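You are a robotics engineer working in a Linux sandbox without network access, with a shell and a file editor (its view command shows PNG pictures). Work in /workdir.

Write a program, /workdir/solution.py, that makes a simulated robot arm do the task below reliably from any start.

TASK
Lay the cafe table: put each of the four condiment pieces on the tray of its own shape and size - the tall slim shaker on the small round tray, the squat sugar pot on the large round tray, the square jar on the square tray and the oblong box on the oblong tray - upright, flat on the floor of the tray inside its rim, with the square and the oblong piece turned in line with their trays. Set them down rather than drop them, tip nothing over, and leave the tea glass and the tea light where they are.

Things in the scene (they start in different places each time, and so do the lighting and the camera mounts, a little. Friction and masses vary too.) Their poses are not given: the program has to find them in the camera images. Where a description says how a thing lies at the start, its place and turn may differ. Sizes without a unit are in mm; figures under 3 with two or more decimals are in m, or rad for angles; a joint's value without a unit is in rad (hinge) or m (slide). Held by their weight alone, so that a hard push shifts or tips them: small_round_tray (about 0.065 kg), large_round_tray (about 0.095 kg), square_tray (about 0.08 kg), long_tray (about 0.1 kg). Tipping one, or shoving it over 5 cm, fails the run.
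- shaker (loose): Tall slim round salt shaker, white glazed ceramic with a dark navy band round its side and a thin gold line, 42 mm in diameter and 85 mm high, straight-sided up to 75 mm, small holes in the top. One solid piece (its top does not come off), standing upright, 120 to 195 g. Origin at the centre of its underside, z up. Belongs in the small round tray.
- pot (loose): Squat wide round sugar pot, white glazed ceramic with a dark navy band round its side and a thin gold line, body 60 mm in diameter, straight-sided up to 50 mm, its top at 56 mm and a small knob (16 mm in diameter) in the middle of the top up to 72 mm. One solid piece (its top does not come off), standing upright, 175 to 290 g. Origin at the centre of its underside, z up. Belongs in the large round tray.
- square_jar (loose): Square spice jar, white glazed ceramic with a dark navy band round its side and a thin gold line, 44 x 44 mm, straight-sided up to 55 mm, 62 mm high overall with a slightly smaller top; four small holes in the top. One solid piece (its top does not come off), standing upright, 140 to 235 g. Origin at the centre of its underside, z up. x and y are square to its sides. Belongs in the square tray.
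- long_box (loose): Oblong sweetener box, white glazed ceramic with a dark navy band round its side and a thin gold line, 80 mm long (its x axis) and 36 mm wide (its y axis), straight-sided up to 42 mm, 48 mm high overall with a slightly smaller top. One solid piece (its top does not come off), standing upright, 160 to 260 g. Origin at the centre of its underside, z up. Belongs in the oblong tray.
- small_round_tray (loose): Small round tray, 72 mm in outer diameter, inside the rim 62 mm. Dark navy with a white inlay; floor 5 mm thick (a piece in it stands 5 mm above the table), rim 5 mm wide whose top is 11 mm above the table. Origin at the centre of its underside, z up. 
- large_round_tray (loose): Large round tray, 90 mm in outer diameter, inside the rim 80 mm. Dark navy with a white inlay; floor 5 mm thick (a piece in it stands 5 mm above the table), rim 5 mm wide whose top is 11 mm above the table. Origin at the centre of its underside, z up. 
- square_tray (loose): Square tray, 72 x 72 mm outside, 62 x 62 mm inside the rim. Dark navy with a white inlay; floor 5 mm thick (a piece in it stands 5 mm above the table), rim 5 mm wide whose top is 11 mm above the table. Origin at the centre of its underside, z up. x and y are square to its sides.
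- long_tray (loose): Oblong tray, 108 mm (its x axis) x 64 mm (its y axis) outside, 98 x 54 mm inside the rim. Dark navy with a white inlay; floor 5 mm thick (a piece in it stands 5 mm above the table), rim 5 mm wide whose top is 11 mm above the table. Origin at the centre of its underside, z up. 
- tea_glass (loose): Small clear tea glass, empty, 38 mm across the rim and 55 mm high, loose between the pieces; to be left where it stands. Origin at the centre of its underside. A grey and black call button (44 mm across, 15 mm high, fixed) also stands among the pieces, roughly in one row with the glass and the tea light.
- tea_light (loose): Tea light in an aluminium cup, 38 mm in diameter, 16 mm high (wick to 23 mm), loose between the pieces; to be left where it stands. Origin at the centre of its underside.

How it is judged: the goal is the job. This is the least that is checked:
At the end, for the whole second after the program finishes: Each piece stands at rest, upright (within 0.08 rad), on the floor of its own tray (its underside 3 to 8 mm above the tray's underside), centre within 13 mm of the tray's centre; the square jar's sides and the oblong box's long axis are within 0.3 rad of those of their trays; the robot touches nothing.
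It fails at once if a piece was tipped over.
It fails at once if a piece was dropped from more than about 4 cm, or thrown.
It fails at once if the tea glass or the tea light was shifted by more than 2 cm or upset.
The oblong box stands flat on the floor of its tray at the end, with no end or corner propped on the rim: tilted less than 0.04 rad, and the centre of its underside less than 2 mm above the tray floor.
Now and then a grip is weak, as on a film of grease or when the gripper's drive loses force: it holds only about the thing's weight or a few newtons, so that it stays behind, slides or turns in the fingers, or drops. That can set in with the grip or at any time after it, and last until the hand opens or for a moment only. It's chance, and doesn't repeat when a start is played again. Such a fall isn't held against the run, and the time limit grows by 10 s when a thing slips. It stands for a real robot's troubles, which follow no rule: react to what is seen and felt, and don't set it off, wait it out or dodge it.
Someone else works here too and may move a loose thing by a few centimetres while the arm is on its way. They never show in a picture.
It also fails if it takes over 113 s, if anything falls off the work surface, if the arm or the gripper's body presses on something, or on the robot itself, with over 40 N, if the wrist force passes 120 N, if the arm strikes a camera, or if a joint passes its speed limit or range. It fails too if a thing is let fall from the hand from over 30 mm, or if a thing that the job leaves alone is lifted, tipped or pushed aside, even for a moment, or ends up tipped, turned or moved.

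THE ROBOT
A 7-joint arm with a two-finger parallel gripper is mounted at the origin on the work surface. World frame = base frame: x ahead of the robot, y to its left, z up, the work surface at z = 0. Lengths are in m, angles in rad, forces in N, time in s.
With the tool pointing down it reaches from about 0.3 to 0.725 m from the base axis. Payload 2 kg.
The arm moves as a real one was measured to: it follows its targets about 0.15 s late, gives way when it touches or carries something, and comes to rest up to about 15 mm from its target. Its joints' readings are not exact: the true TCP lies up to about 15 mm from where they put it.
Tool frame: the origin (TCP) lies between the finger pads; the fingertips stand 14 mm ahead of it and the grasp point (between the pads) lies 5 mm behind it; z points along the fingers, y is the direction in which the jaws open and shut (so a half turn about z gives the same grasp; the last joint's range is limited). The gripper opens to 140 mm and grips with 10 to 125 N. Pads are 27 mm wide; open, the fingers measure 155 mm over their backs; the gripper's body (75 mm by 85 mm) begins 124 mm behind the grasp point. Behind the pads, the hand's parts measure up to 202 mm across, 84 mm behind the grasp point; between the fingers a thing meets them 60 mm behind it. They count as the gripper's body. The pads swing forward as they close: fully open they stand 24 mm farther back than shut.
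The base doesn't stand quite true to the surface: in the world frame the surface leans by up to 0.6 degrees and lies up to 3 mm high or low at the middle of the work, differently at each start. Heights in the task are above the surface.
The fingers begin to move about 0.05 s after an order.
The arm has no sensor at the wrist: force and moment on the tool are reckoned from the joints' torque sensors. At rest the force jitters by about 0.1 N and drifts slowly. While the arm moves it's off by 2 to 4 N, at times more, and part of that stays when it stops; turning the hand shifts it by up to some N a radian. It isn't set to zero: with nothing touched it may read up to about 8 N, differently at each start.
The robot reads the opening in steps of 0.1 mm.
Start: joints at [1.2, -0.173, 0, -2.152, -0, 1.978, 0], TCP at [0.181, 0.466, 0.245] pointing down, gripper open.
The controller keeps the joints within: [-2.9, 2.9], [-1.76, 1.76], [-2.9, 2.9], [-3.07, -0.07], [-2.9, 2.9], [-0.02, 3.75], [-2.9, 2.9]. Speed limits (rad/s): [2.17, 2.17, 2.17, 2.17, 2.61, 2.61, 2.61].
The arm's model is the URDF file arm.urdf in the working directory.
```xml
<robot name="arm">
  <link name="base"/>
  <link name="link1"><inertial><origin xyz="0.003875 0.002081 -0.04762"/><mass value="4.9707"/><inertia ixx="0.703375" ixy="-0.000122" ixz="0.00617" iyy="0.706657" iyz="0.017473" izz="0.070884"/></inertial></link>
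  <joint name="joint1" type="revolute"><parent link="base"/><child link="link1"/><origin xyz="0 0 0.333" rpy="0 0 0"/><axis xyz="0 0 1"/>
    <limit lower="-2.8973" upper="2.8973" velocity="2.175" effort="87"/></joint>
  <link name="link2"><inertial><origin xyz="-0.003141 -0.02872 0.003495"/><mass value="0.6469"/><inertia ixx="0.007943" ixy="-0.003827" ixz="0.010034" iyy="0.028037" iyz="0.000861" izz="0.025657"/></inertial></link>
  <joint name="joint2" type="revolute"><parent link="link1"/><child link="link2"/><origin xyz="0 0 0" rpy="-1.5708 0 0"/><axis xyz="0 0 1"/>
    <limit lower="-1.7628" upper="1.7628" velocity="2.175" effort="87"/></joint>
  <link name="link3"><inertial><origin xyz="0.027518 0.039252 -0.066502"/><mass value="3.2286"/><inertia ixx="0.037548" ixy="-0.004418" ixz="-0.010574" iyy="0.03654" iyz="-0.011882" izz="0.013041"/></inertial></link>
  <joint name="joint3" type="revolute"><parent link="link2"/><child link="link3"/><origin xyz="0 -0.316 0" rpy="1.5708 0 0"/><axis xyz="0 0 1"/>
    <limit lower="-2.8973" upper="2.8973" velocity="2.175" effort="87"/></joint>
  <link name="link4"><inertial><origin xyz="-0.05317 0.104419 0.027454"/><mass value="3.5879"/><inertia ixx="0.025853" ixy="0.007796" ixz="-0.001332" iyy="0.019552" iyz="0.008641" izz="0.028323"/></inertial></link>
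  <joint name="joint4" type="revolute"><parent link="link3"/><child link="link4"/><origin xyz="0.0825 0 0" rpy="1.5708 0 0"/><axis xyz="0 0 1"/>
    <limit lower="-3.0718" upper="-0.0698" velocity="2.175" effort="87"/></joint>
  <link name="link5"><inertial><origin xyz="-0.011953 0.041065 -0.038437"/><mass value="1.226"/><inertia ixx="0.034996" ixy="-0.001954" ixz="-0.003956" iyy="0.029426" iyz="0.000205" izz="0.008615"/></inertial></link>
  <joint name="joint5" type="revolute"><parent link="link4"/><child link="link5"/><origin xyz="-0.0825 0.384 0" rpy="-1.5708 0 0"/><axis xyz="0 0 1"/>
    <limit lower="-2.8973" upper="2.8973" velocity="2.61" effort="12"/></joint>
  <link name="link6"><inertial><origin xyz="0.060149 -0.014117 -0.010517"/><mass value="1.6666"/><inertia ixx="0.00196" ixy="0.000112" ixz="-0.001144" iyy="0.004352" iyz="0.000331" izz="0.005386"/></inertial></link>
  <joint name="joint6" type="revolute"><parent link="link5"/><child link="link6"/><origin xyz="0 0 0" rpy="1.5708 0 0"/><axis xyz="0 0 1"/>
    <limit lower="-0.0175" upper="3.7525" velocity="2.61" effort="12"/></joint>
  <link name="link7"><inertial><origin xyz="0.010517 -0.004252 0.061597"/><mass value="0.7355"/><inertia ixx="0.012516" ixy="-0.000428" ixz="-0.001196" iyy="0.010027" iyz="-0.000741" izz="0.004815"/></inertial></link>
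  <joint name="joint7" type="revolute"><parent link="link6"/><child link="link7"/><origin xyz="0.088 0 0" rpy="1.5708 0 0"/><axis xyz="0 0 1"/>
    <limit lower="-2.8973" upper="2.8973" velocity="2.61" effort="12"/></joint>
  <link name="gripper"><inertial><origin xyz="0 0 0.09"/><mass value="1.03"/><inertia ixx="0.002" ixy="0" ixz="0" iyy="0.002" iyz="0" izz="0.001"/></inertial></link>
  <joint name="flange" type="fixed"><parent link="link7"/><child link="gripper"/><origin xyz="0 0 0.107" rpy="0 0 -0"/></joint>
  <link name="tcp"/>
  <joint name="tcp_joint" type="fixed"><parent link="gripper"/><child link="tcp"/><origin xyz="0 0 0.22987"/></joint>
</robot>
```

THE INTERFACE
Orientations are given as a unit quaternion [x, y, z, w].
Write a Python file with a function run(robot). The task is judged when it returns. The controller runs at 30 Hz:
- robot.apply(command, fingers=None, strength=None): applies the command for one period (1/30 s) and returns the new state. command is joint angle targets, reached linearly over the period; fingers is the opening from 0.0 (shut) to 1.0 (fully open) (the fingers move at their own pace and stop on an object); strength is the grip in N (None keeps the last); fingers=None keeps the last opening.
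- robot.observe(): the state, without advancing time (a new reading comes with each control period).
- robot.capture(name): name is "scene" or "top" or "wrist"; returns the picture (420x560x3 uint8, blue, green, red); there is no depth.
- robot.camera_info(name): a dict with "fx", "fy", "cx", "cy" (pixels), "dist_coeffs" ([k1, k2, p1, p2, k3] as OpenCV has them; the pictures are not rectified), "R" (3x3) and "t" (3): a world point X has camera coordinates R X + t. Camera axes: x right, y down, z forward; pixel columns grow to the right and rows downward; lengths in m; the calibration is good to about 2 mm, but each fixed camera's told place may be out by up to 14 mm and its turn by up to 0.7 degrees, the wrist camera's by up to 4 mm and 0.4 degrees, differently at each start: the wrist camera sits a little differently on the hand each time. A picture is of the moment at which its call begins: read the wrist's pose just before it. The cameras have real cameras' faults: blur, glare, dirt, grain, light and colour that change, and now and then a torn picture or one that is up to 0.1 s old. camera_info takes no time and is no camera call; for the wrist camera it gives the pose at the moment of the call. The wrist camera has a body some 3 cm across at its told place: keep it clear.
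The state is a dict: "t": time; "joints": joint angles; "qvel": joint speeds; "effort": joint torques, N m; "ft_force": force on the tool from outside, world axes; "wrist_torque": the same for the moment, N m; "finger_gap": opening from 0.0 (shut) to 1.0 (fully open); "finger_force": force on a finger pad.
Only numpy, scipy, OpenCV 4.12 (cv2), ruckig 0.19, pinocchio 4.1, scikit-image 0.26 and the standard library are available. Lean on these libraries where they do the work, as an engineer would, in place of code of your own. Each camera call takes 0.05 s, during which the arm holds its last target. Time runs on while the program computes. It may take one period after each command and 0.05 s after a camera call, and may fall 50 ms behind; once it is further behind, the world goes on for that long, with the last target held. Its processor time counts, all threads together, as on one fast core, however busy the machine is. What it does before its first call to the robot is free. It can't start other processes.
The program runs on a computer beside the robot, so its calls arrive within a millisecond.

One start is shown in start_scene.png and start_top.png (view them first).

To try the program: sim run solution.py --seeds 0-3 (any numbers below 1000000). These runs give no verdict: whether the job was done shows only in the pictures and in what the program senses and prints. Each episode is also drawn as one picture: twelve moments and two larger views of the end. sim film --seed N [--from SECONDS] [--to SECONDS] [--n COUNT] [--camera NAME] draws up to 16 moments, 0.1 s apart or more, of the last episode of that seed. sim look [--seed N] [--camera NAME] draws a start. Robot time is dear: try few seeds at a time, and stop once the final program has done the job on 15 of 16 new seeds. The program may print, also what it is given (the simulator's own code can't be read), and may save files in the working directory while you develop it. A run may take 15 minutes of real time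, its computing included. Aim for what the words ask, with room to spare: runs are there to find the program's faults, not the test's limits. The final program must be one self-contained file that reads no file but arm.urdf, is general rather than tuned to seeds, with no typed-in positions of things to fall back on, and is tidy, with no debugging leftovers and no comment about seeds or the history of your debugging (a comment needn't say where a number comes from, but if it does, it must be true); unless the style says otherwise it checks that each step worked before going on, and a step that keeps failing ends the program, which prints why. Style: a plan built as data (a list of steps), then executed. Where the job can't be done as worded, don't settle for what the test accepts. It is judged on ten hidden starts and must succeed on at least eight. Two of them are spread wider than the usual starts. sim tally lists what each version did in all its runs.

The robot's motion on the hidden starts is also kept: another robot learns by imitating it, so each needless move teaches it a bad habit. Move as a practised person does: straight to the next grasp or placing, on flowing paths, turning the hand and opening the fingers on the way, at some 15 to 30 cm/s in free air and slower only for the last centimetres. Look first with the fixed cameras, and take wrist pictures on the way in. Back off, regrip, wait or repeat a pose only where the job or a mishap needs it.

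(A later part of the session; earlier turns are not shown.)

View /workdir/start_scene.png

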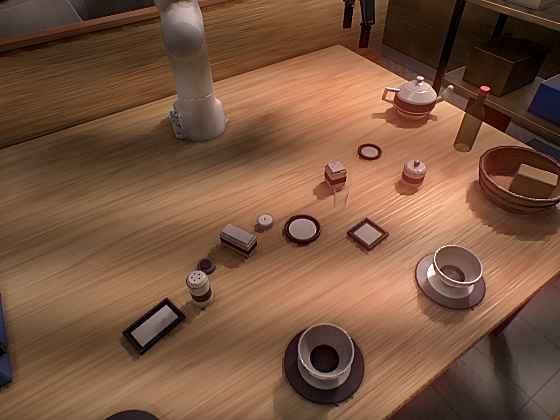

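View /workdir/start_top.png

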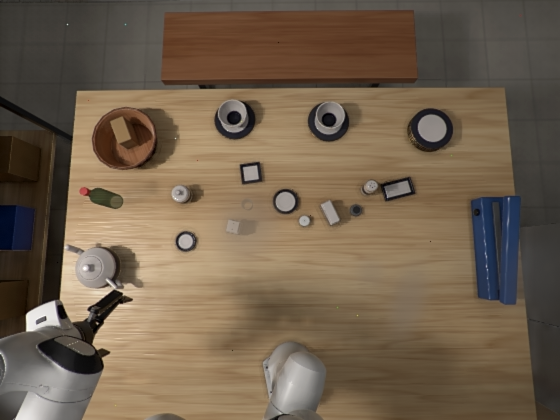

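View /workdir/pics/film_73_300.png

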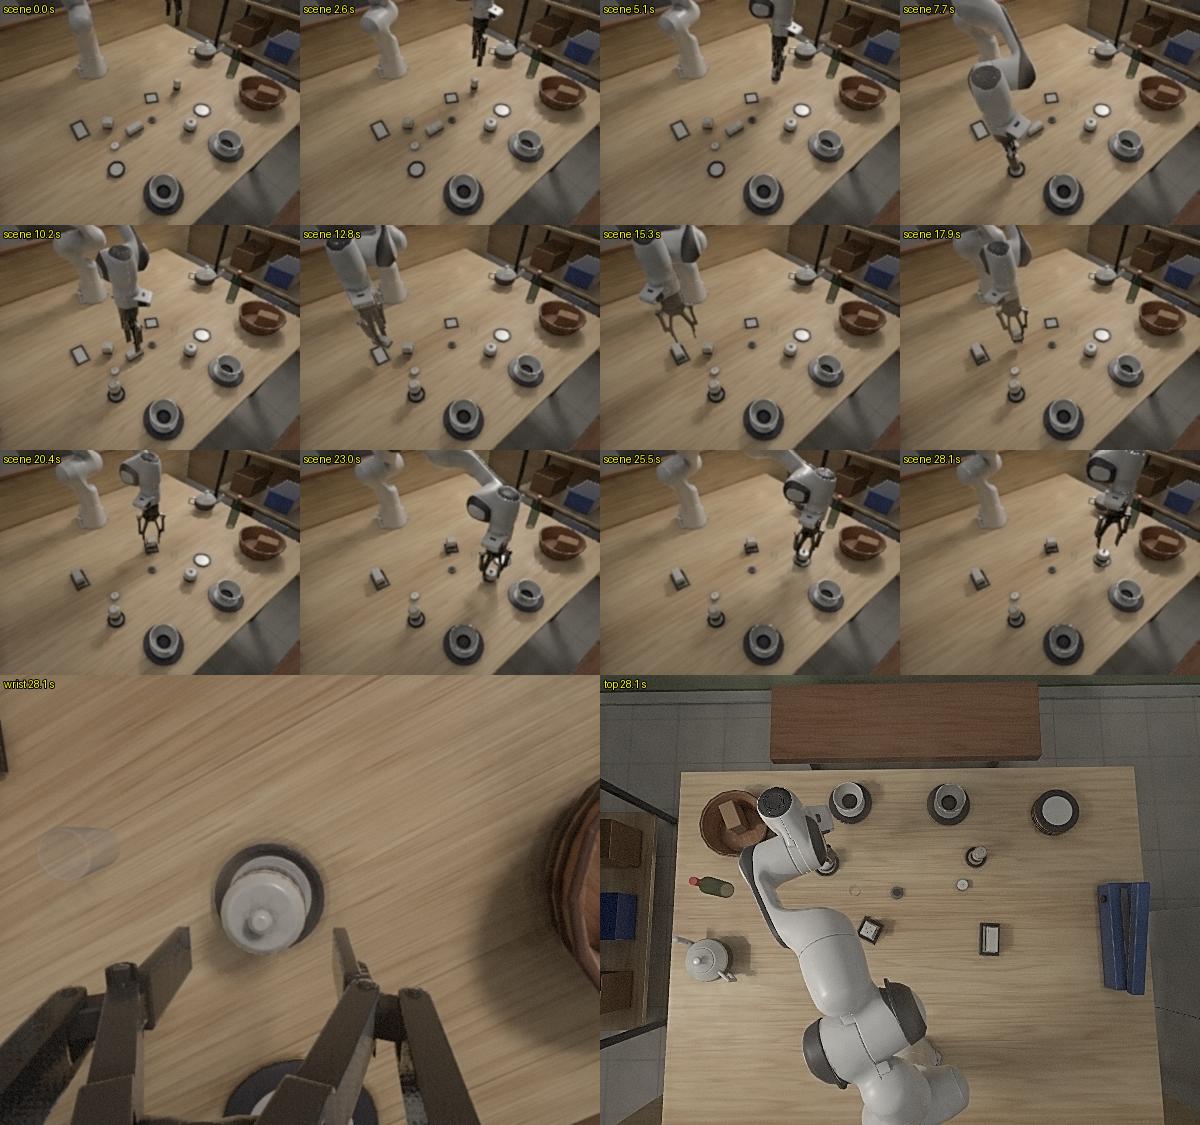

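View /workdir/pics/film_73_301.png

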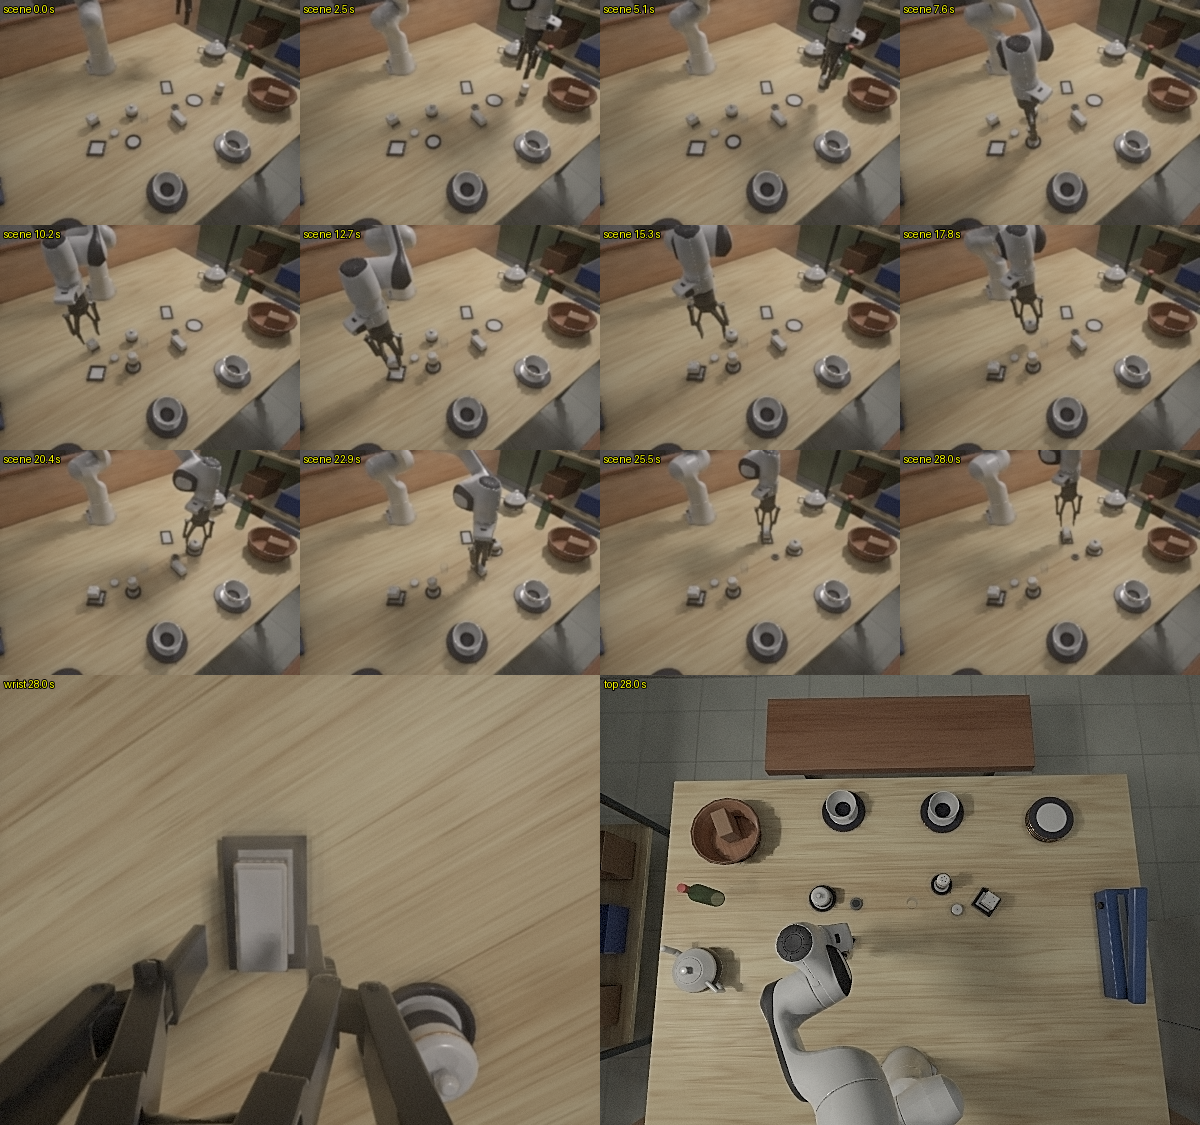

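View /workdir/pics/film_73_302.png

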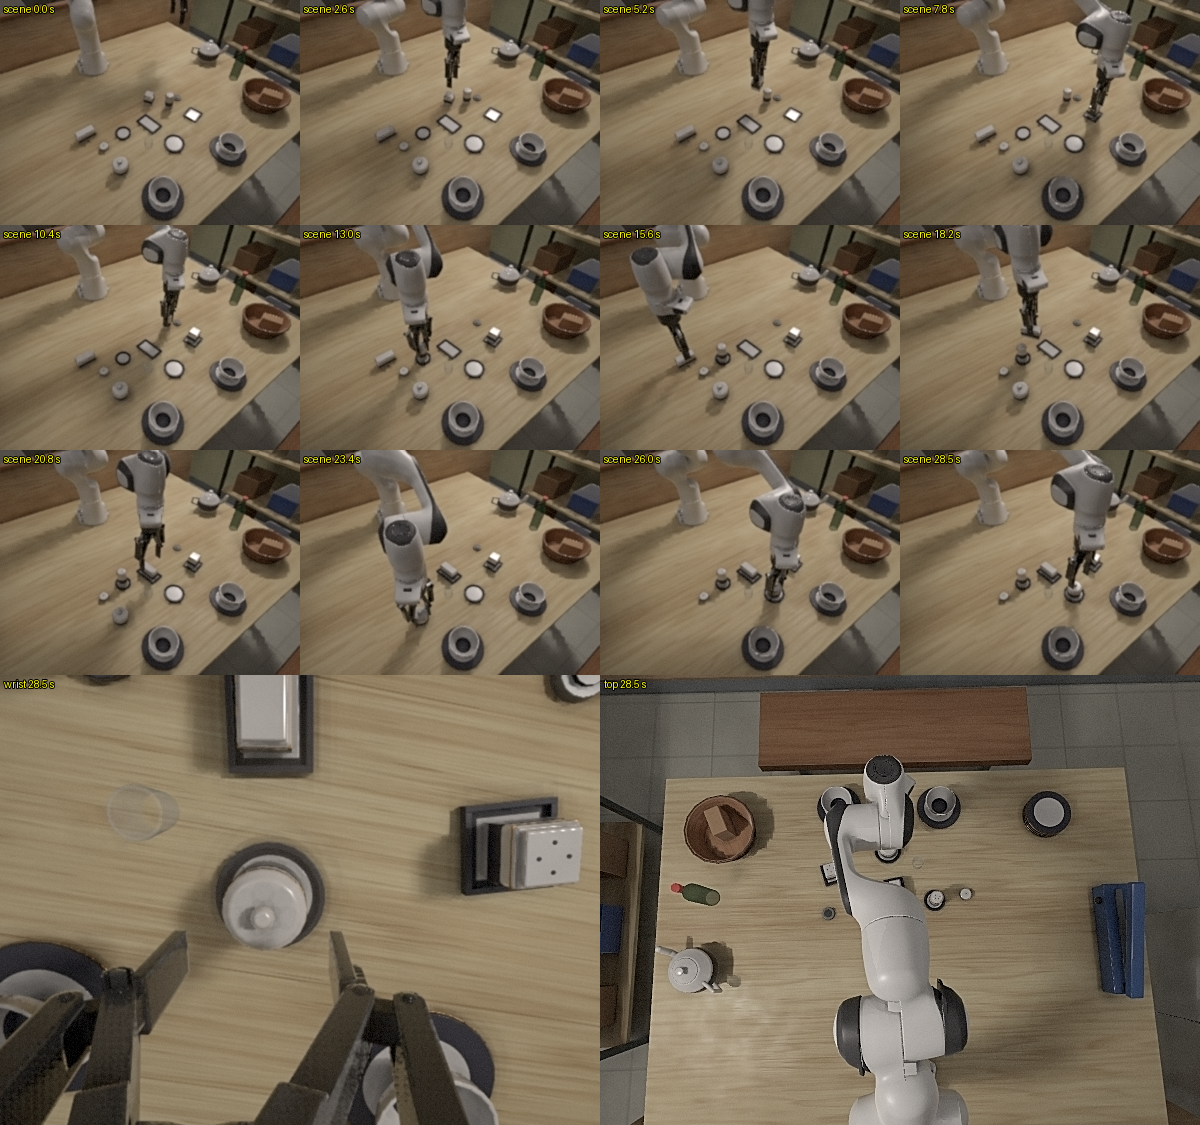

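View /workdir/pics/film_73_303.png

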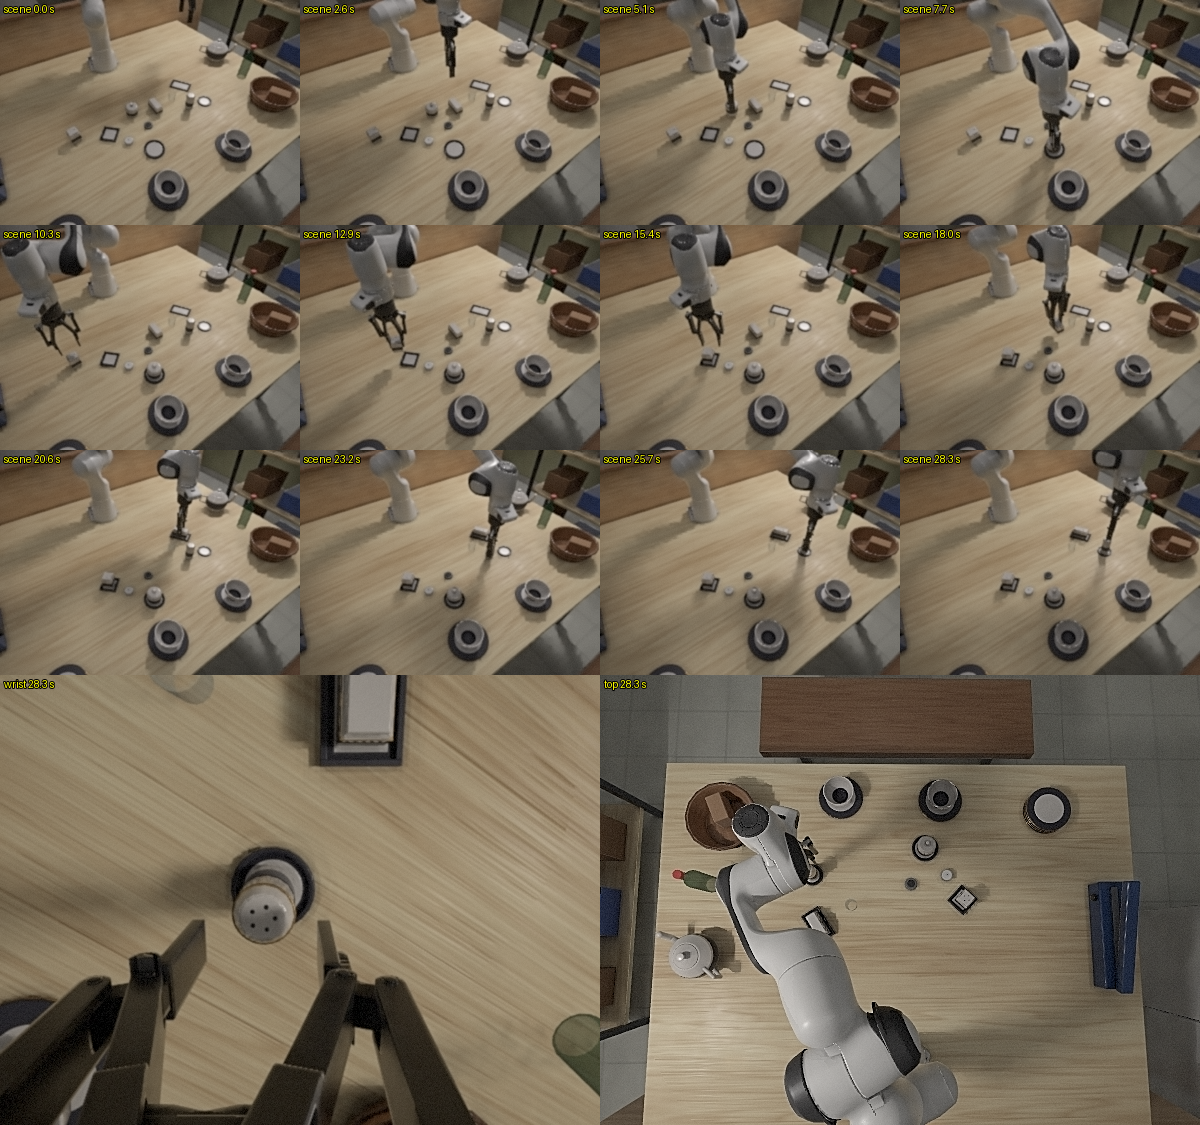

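```bash
cd /workdir && sim run solution.py --seeds 304-307
```

```text
seed 304: ran (27.44 s, 1.02 s of it while the program computed)
  peaks (forces smoothed over 0.04 s; joint_speed as a share of its limit): {'wrist_N': 8.3, 'joint_speed': 0.4}
  printed:
    The table is laid after 25.9 s
seed 305: ran (29.89 s, 0.86 s of it while the program computed)
  peaks (forces smoothed over 0.04 s; joint_speed as a share of its limit): {'wrist_N': 9.52, 'joint_speed': 0.47}; upsets: ['shaker was moved 32 mm at 7.3 s']
  printed:
    4.4 s, pick: the grip on the pot is weak (24 N on the pads)
    The table is laid after 28.4 s
seed 306: ran (30.93 s, 0.75 s of it while the program computed)
  peaks (forces smoothed over 0.04 s; joint_speed as a share of its limit): {'wrist_N': 9.11, 'joint_speed': 0.55}; upsets: ['shaker was moved 31 mm at 9.4 s']
  printed:
    The table is laid after 29.4 s
seed 307: ran (29.45 s, 0.92 s of it while the program computed)
  peaks (forces smoothed over 0.04 s; joint_speed as a share of its limit): {'wrist_N': 7.69, 'joint_speed': 0.45}
  printed:
    The table is laid after 27.9 s
seed 304 drawn, picture: /workdir/pics/film_77_304.png
seed 305 drawn, picture: /workdir/pics/film_77_305.png
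seed 306 drawn, picture: /workdir/pics/film_77_306.png
seed 307 drawn, picture: /workdir/pics/film_77_307.png
4 run
```

View /workdir/pics/film_77_304.png

View /workdir/pics/film_77_305.png

View /workdir/pics/film_77_306.png

View /workdir/pics/film_77_307.png

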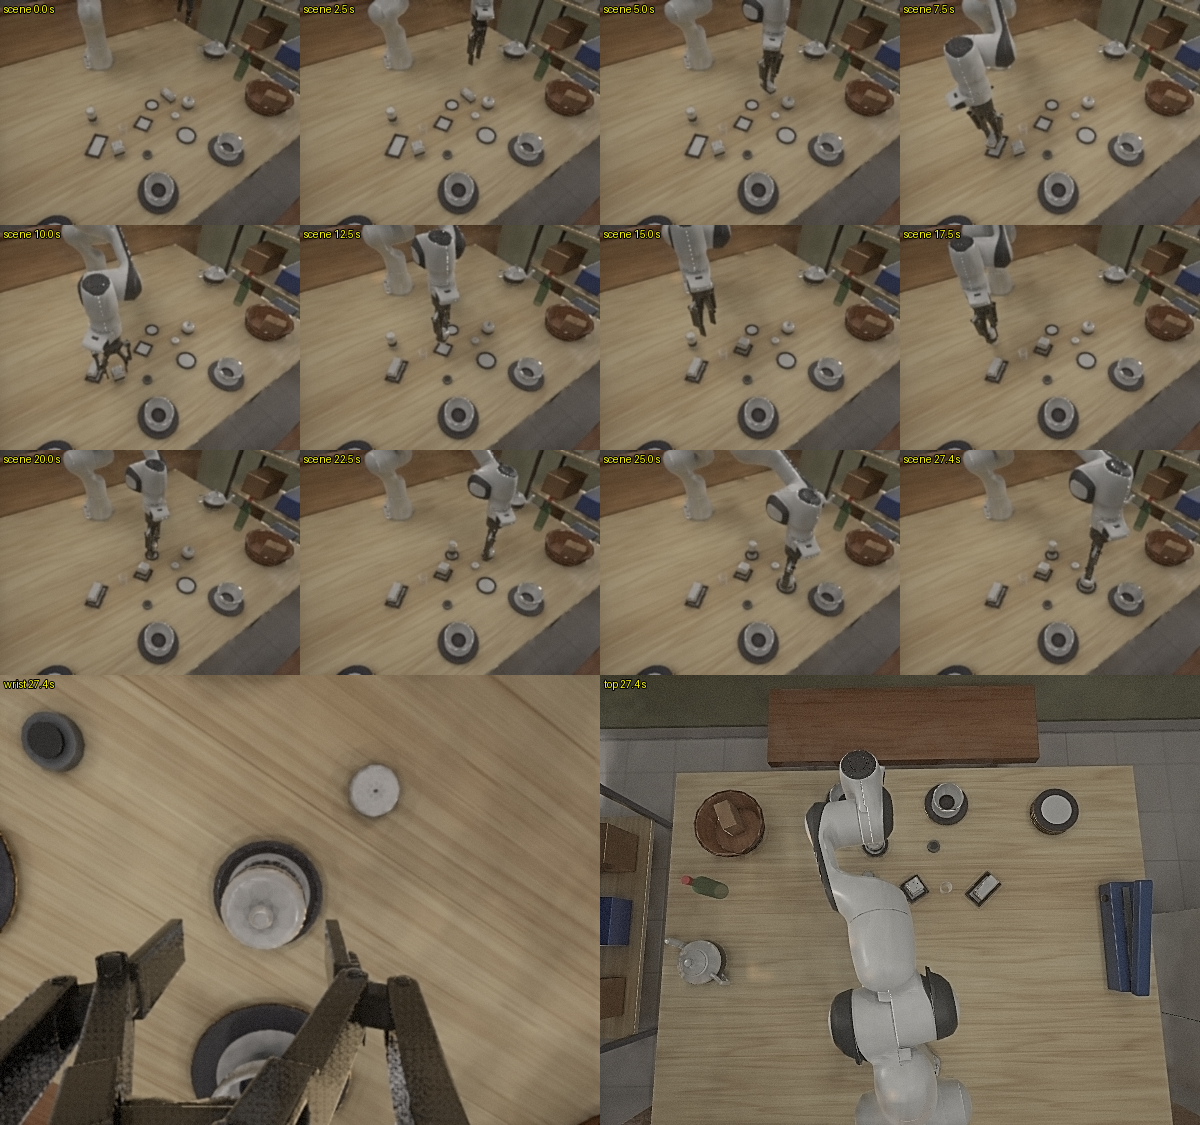

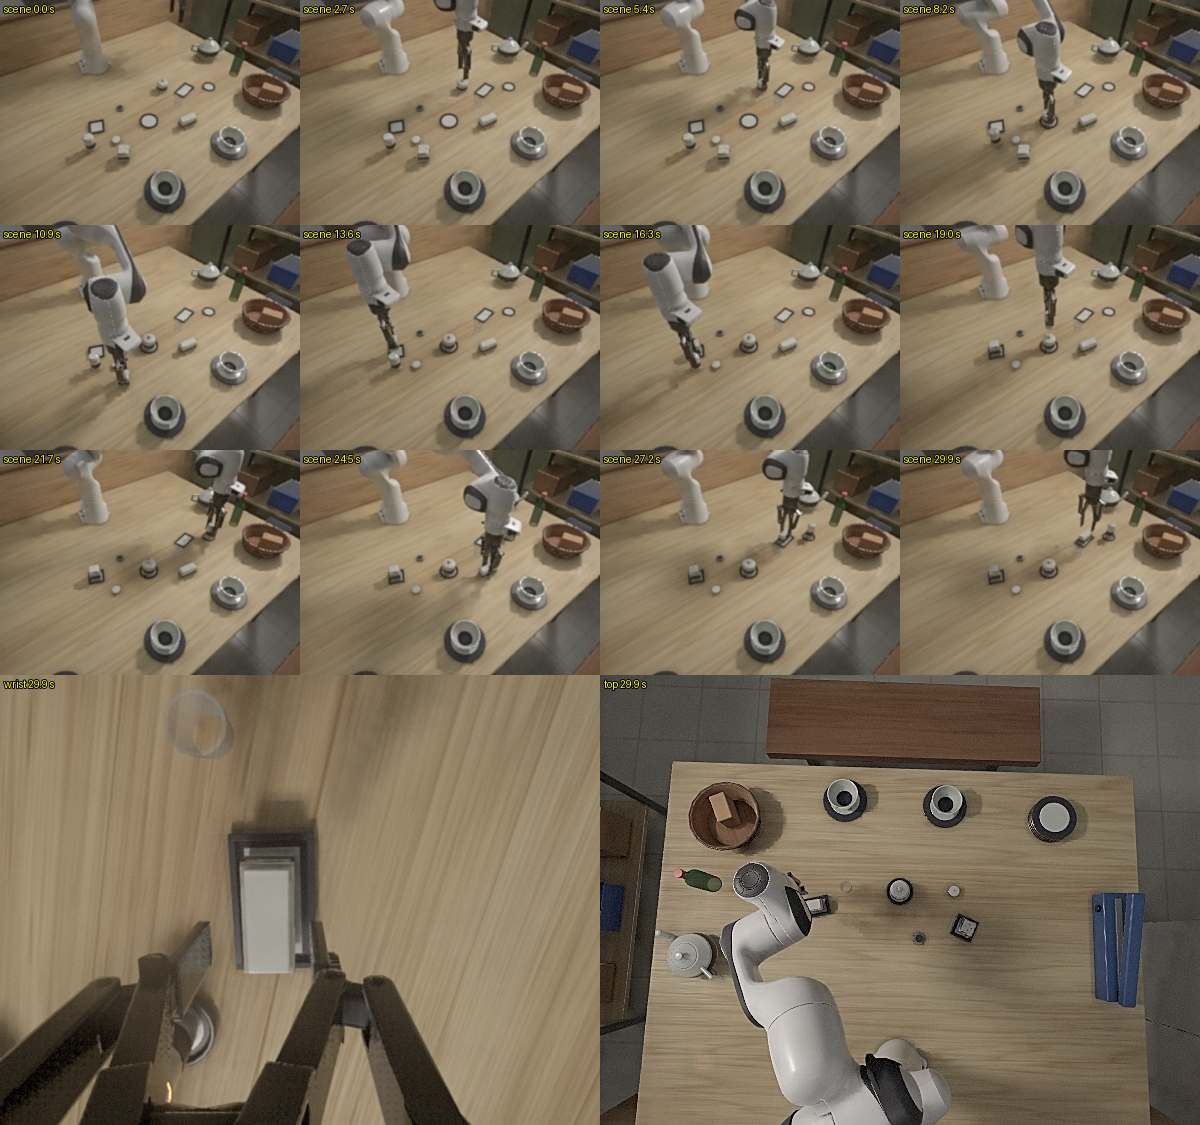

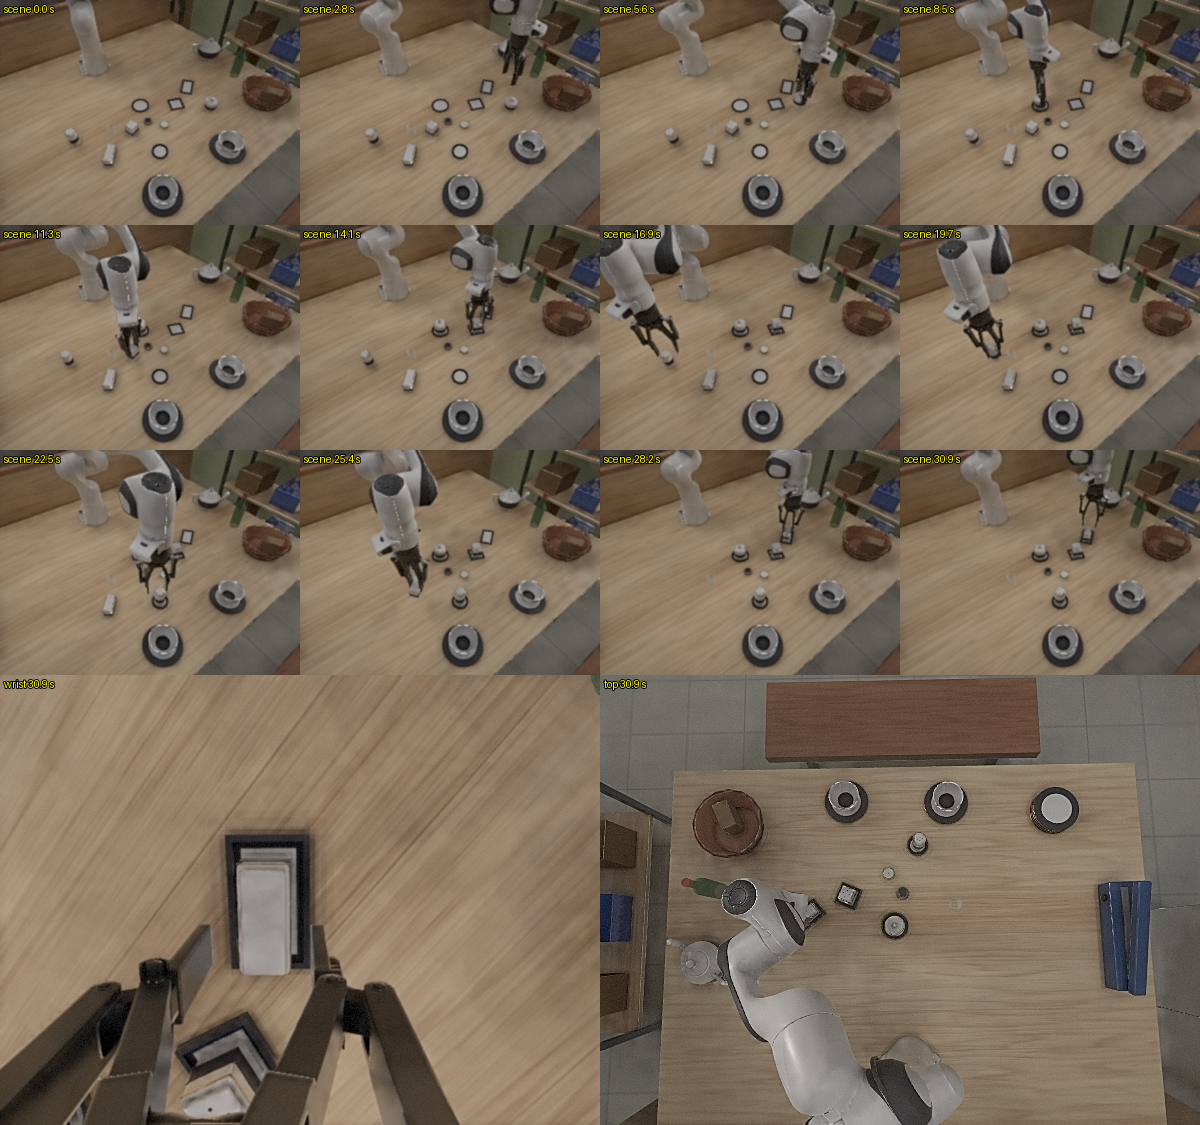

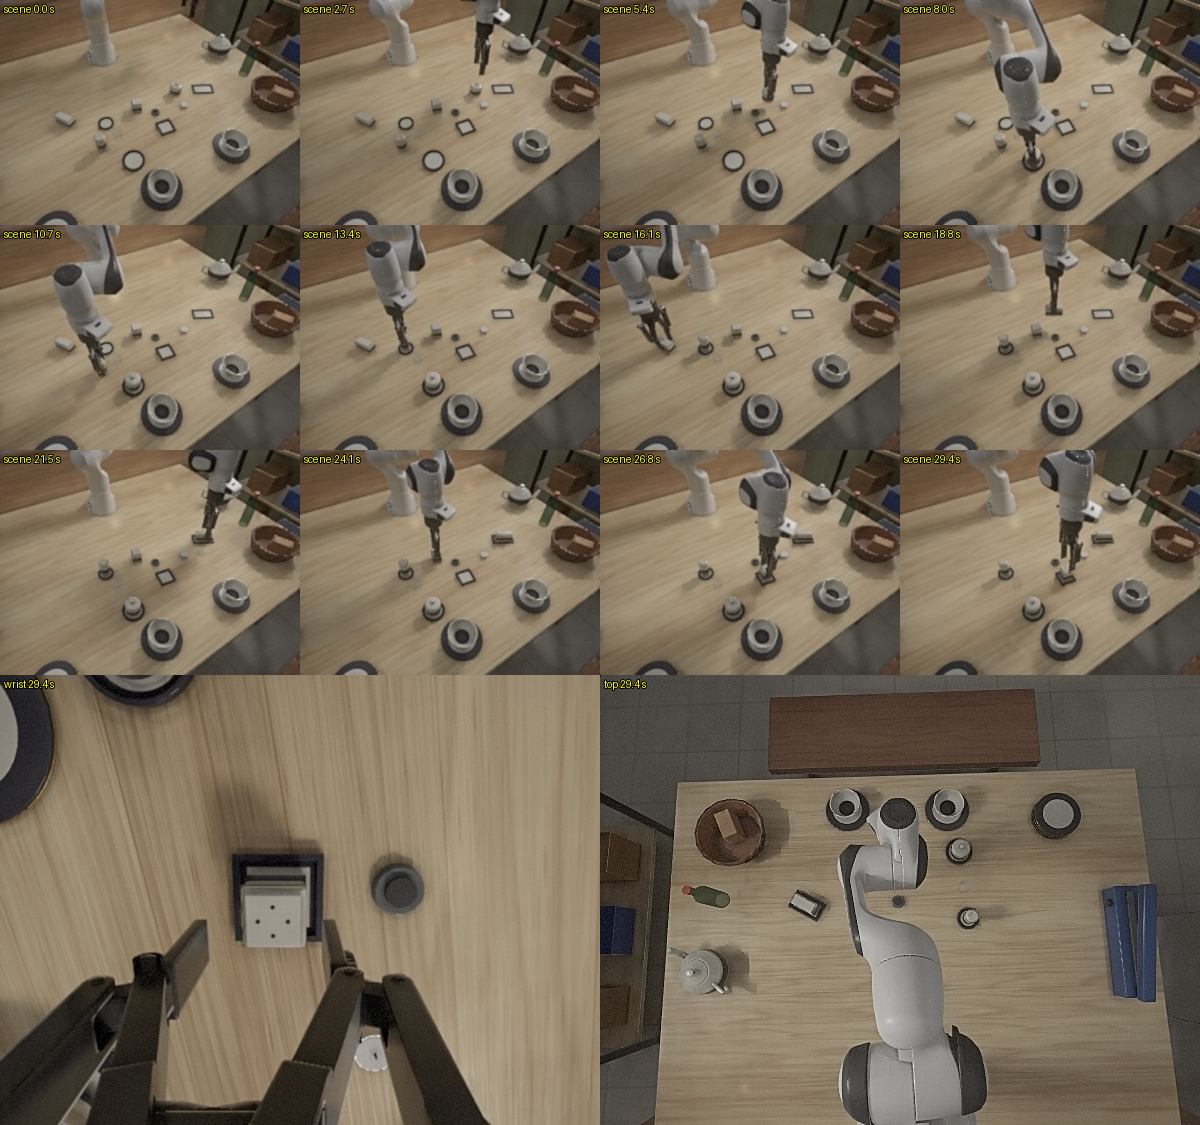

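```bash
cd /workdir && sim run solution.py --seeds 308-311
```

```text
seed 308: ran (29.77 s, 0.68 s of it while the program computed)
  peaks (forces smoothed over 0.04 s; joint_speed as a share of its limit): {'wrist_N': 9.24, 'joint_speed': 0.48}; upsets: ['shaker was moved 21 mm at 5.2 s']
  printed:
    The table is laid after 28.3 s
seed 309: ran (36.2 s, 1.58 s of it while the program computed)
  peaks (forces smoothed over 0.04 s; joint_speed as a share of its limit): {'wrist_N': 12.18, 'joint_speed': 0.5}
  printed:
    4.2 s, pick: the grip on the square_jar is weak (10 N on the pads)
    5.0 s, pick: the grip on the square_jar is weak (6 N on the pads)
    20.8 s, check: the long_box does not stand inside its tray
    The table is laid after 34.7 s
seed 310: ran (28.54 s, 0.74 s of it while the program computed)
  peaks (forces smoothed over 0.04 s; joint_speed as a share of its limit): {'wrist_N': 8.2, 'joint_speed': 0.67}
  printed:
    The table is laid after 27.0 s
seed 311: ran (27.07 s, 0.81 s of it while the program computed)
  peaks (forces smoothed over 0.04 s; joint_speed as a share of its limit): {'wrist_N': 8.54, 'joint_speed': 0.59}
  printed:
    The table is laid after 25.6 s
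seed 308 drawn, picture: /workdir/pics/film_81_308.png
seed 309 drawn, picture: /workdir/pics/film_81_309.png
seed 310 drawn, picture: /workdir/pics/film_81_310.png
seed 311 drawn, picture: /workdir/pics/film_81_311.png
4 run
```

View /workdir/pics/film_81_308.png

View /workdir/pics/film_81_309.png

View /workdir/pics/film_81_310.png

View /workdir/pics/film_81_311.png

```bash
cd /workdir && sim film --seed 309 --from 18.6 --to 27.6 --n 16 --camera wrist; sim tally | tail -1
```

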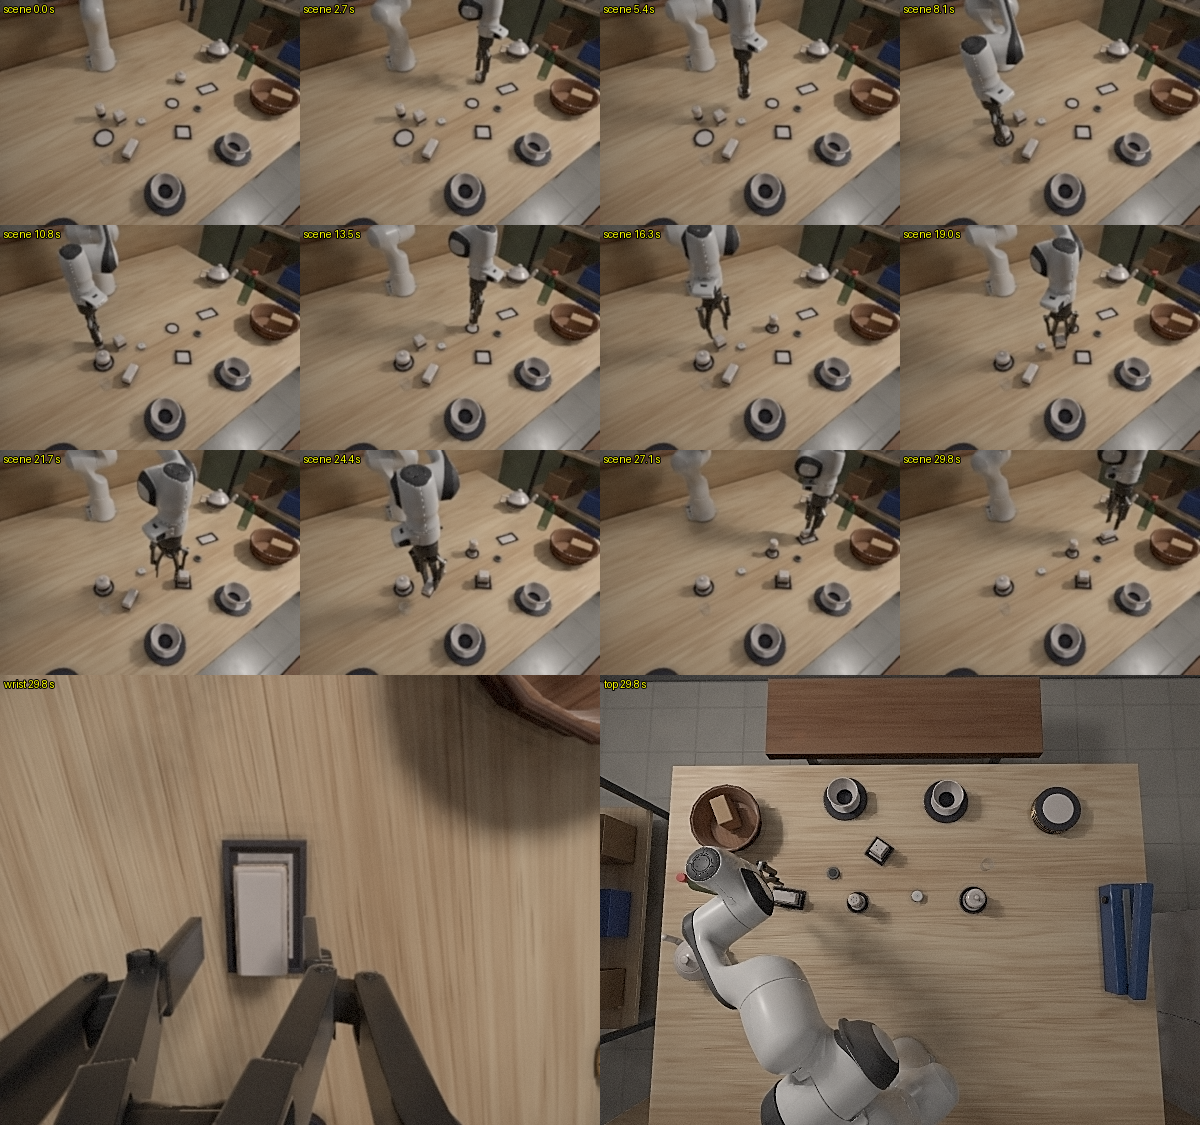

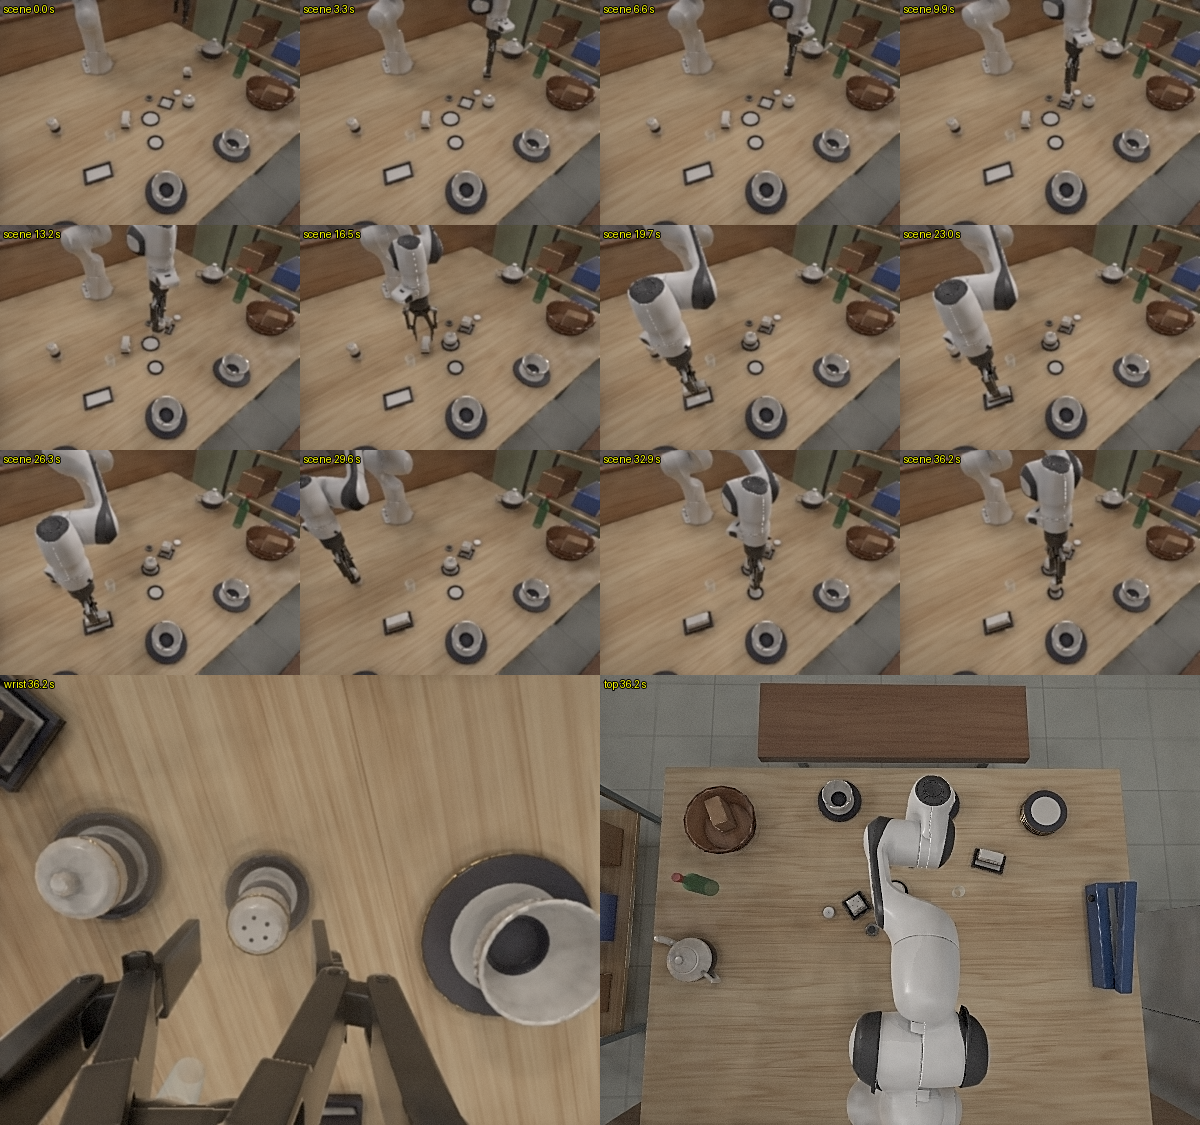

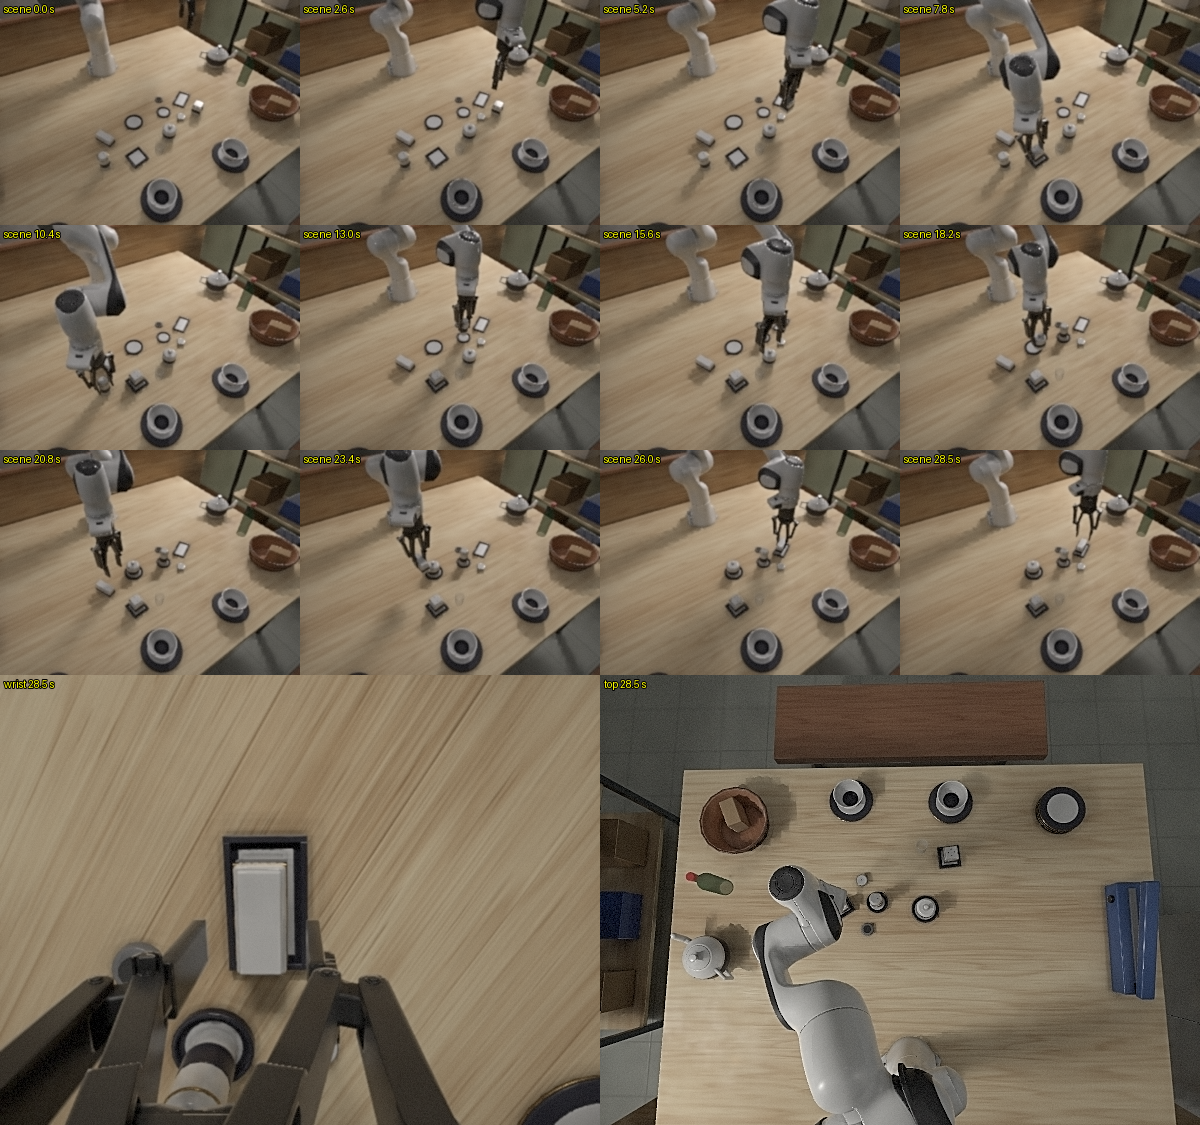

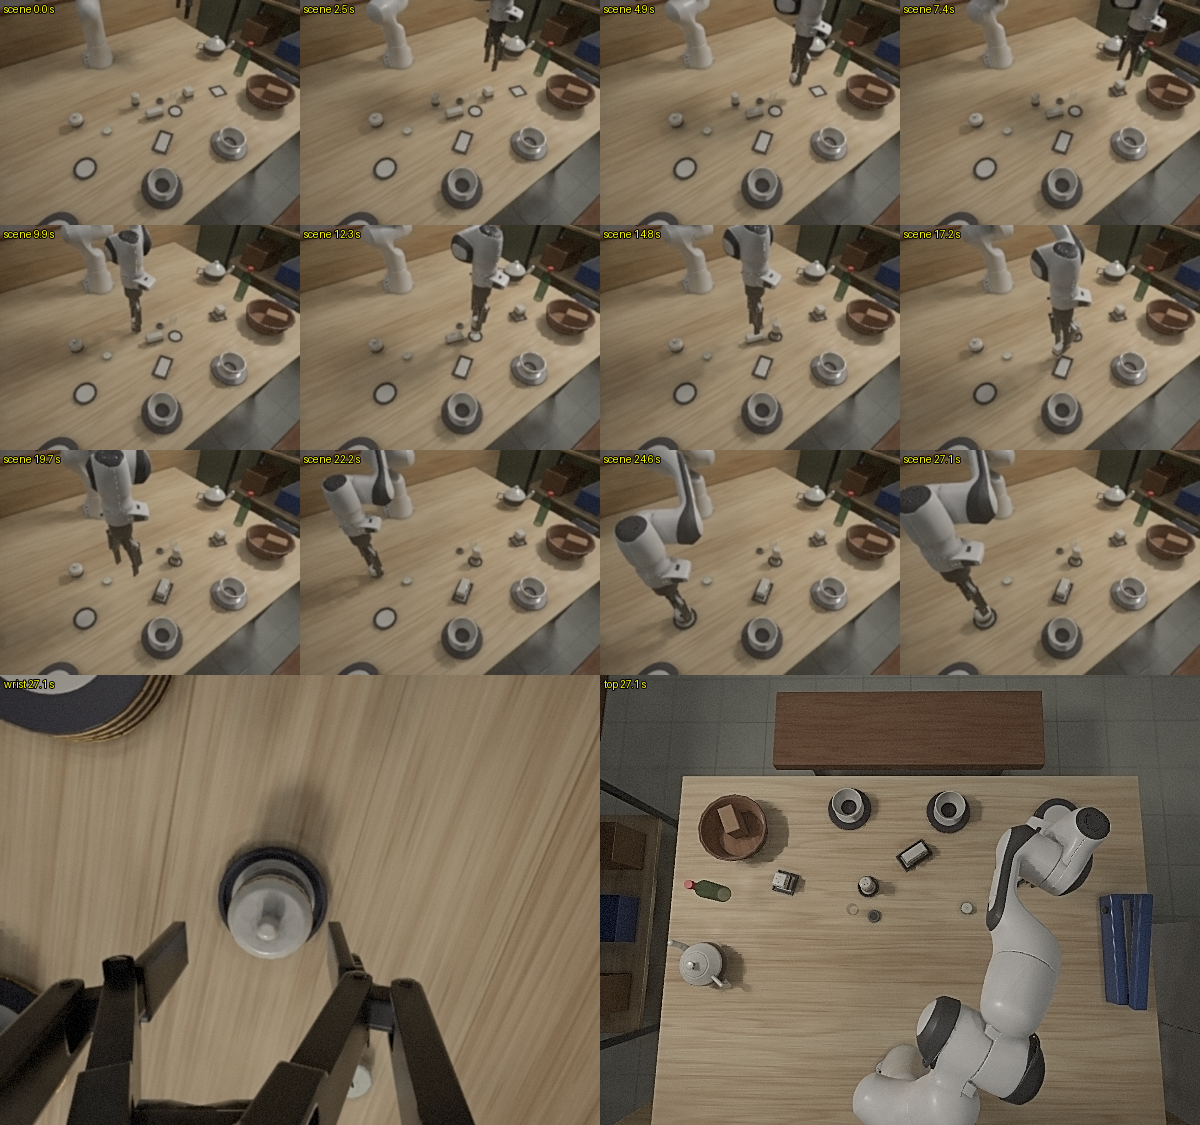

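```text
picture: /workdir/pics/part_4_309.png
version 15, solution.py as it stands: 12 runs, on seeds 300-311; peak wrist force 12 N, highest fall 3 mm, largest shift of a thing to be left alone 0 mm
```

View /workdir/pics/part_4_309.png

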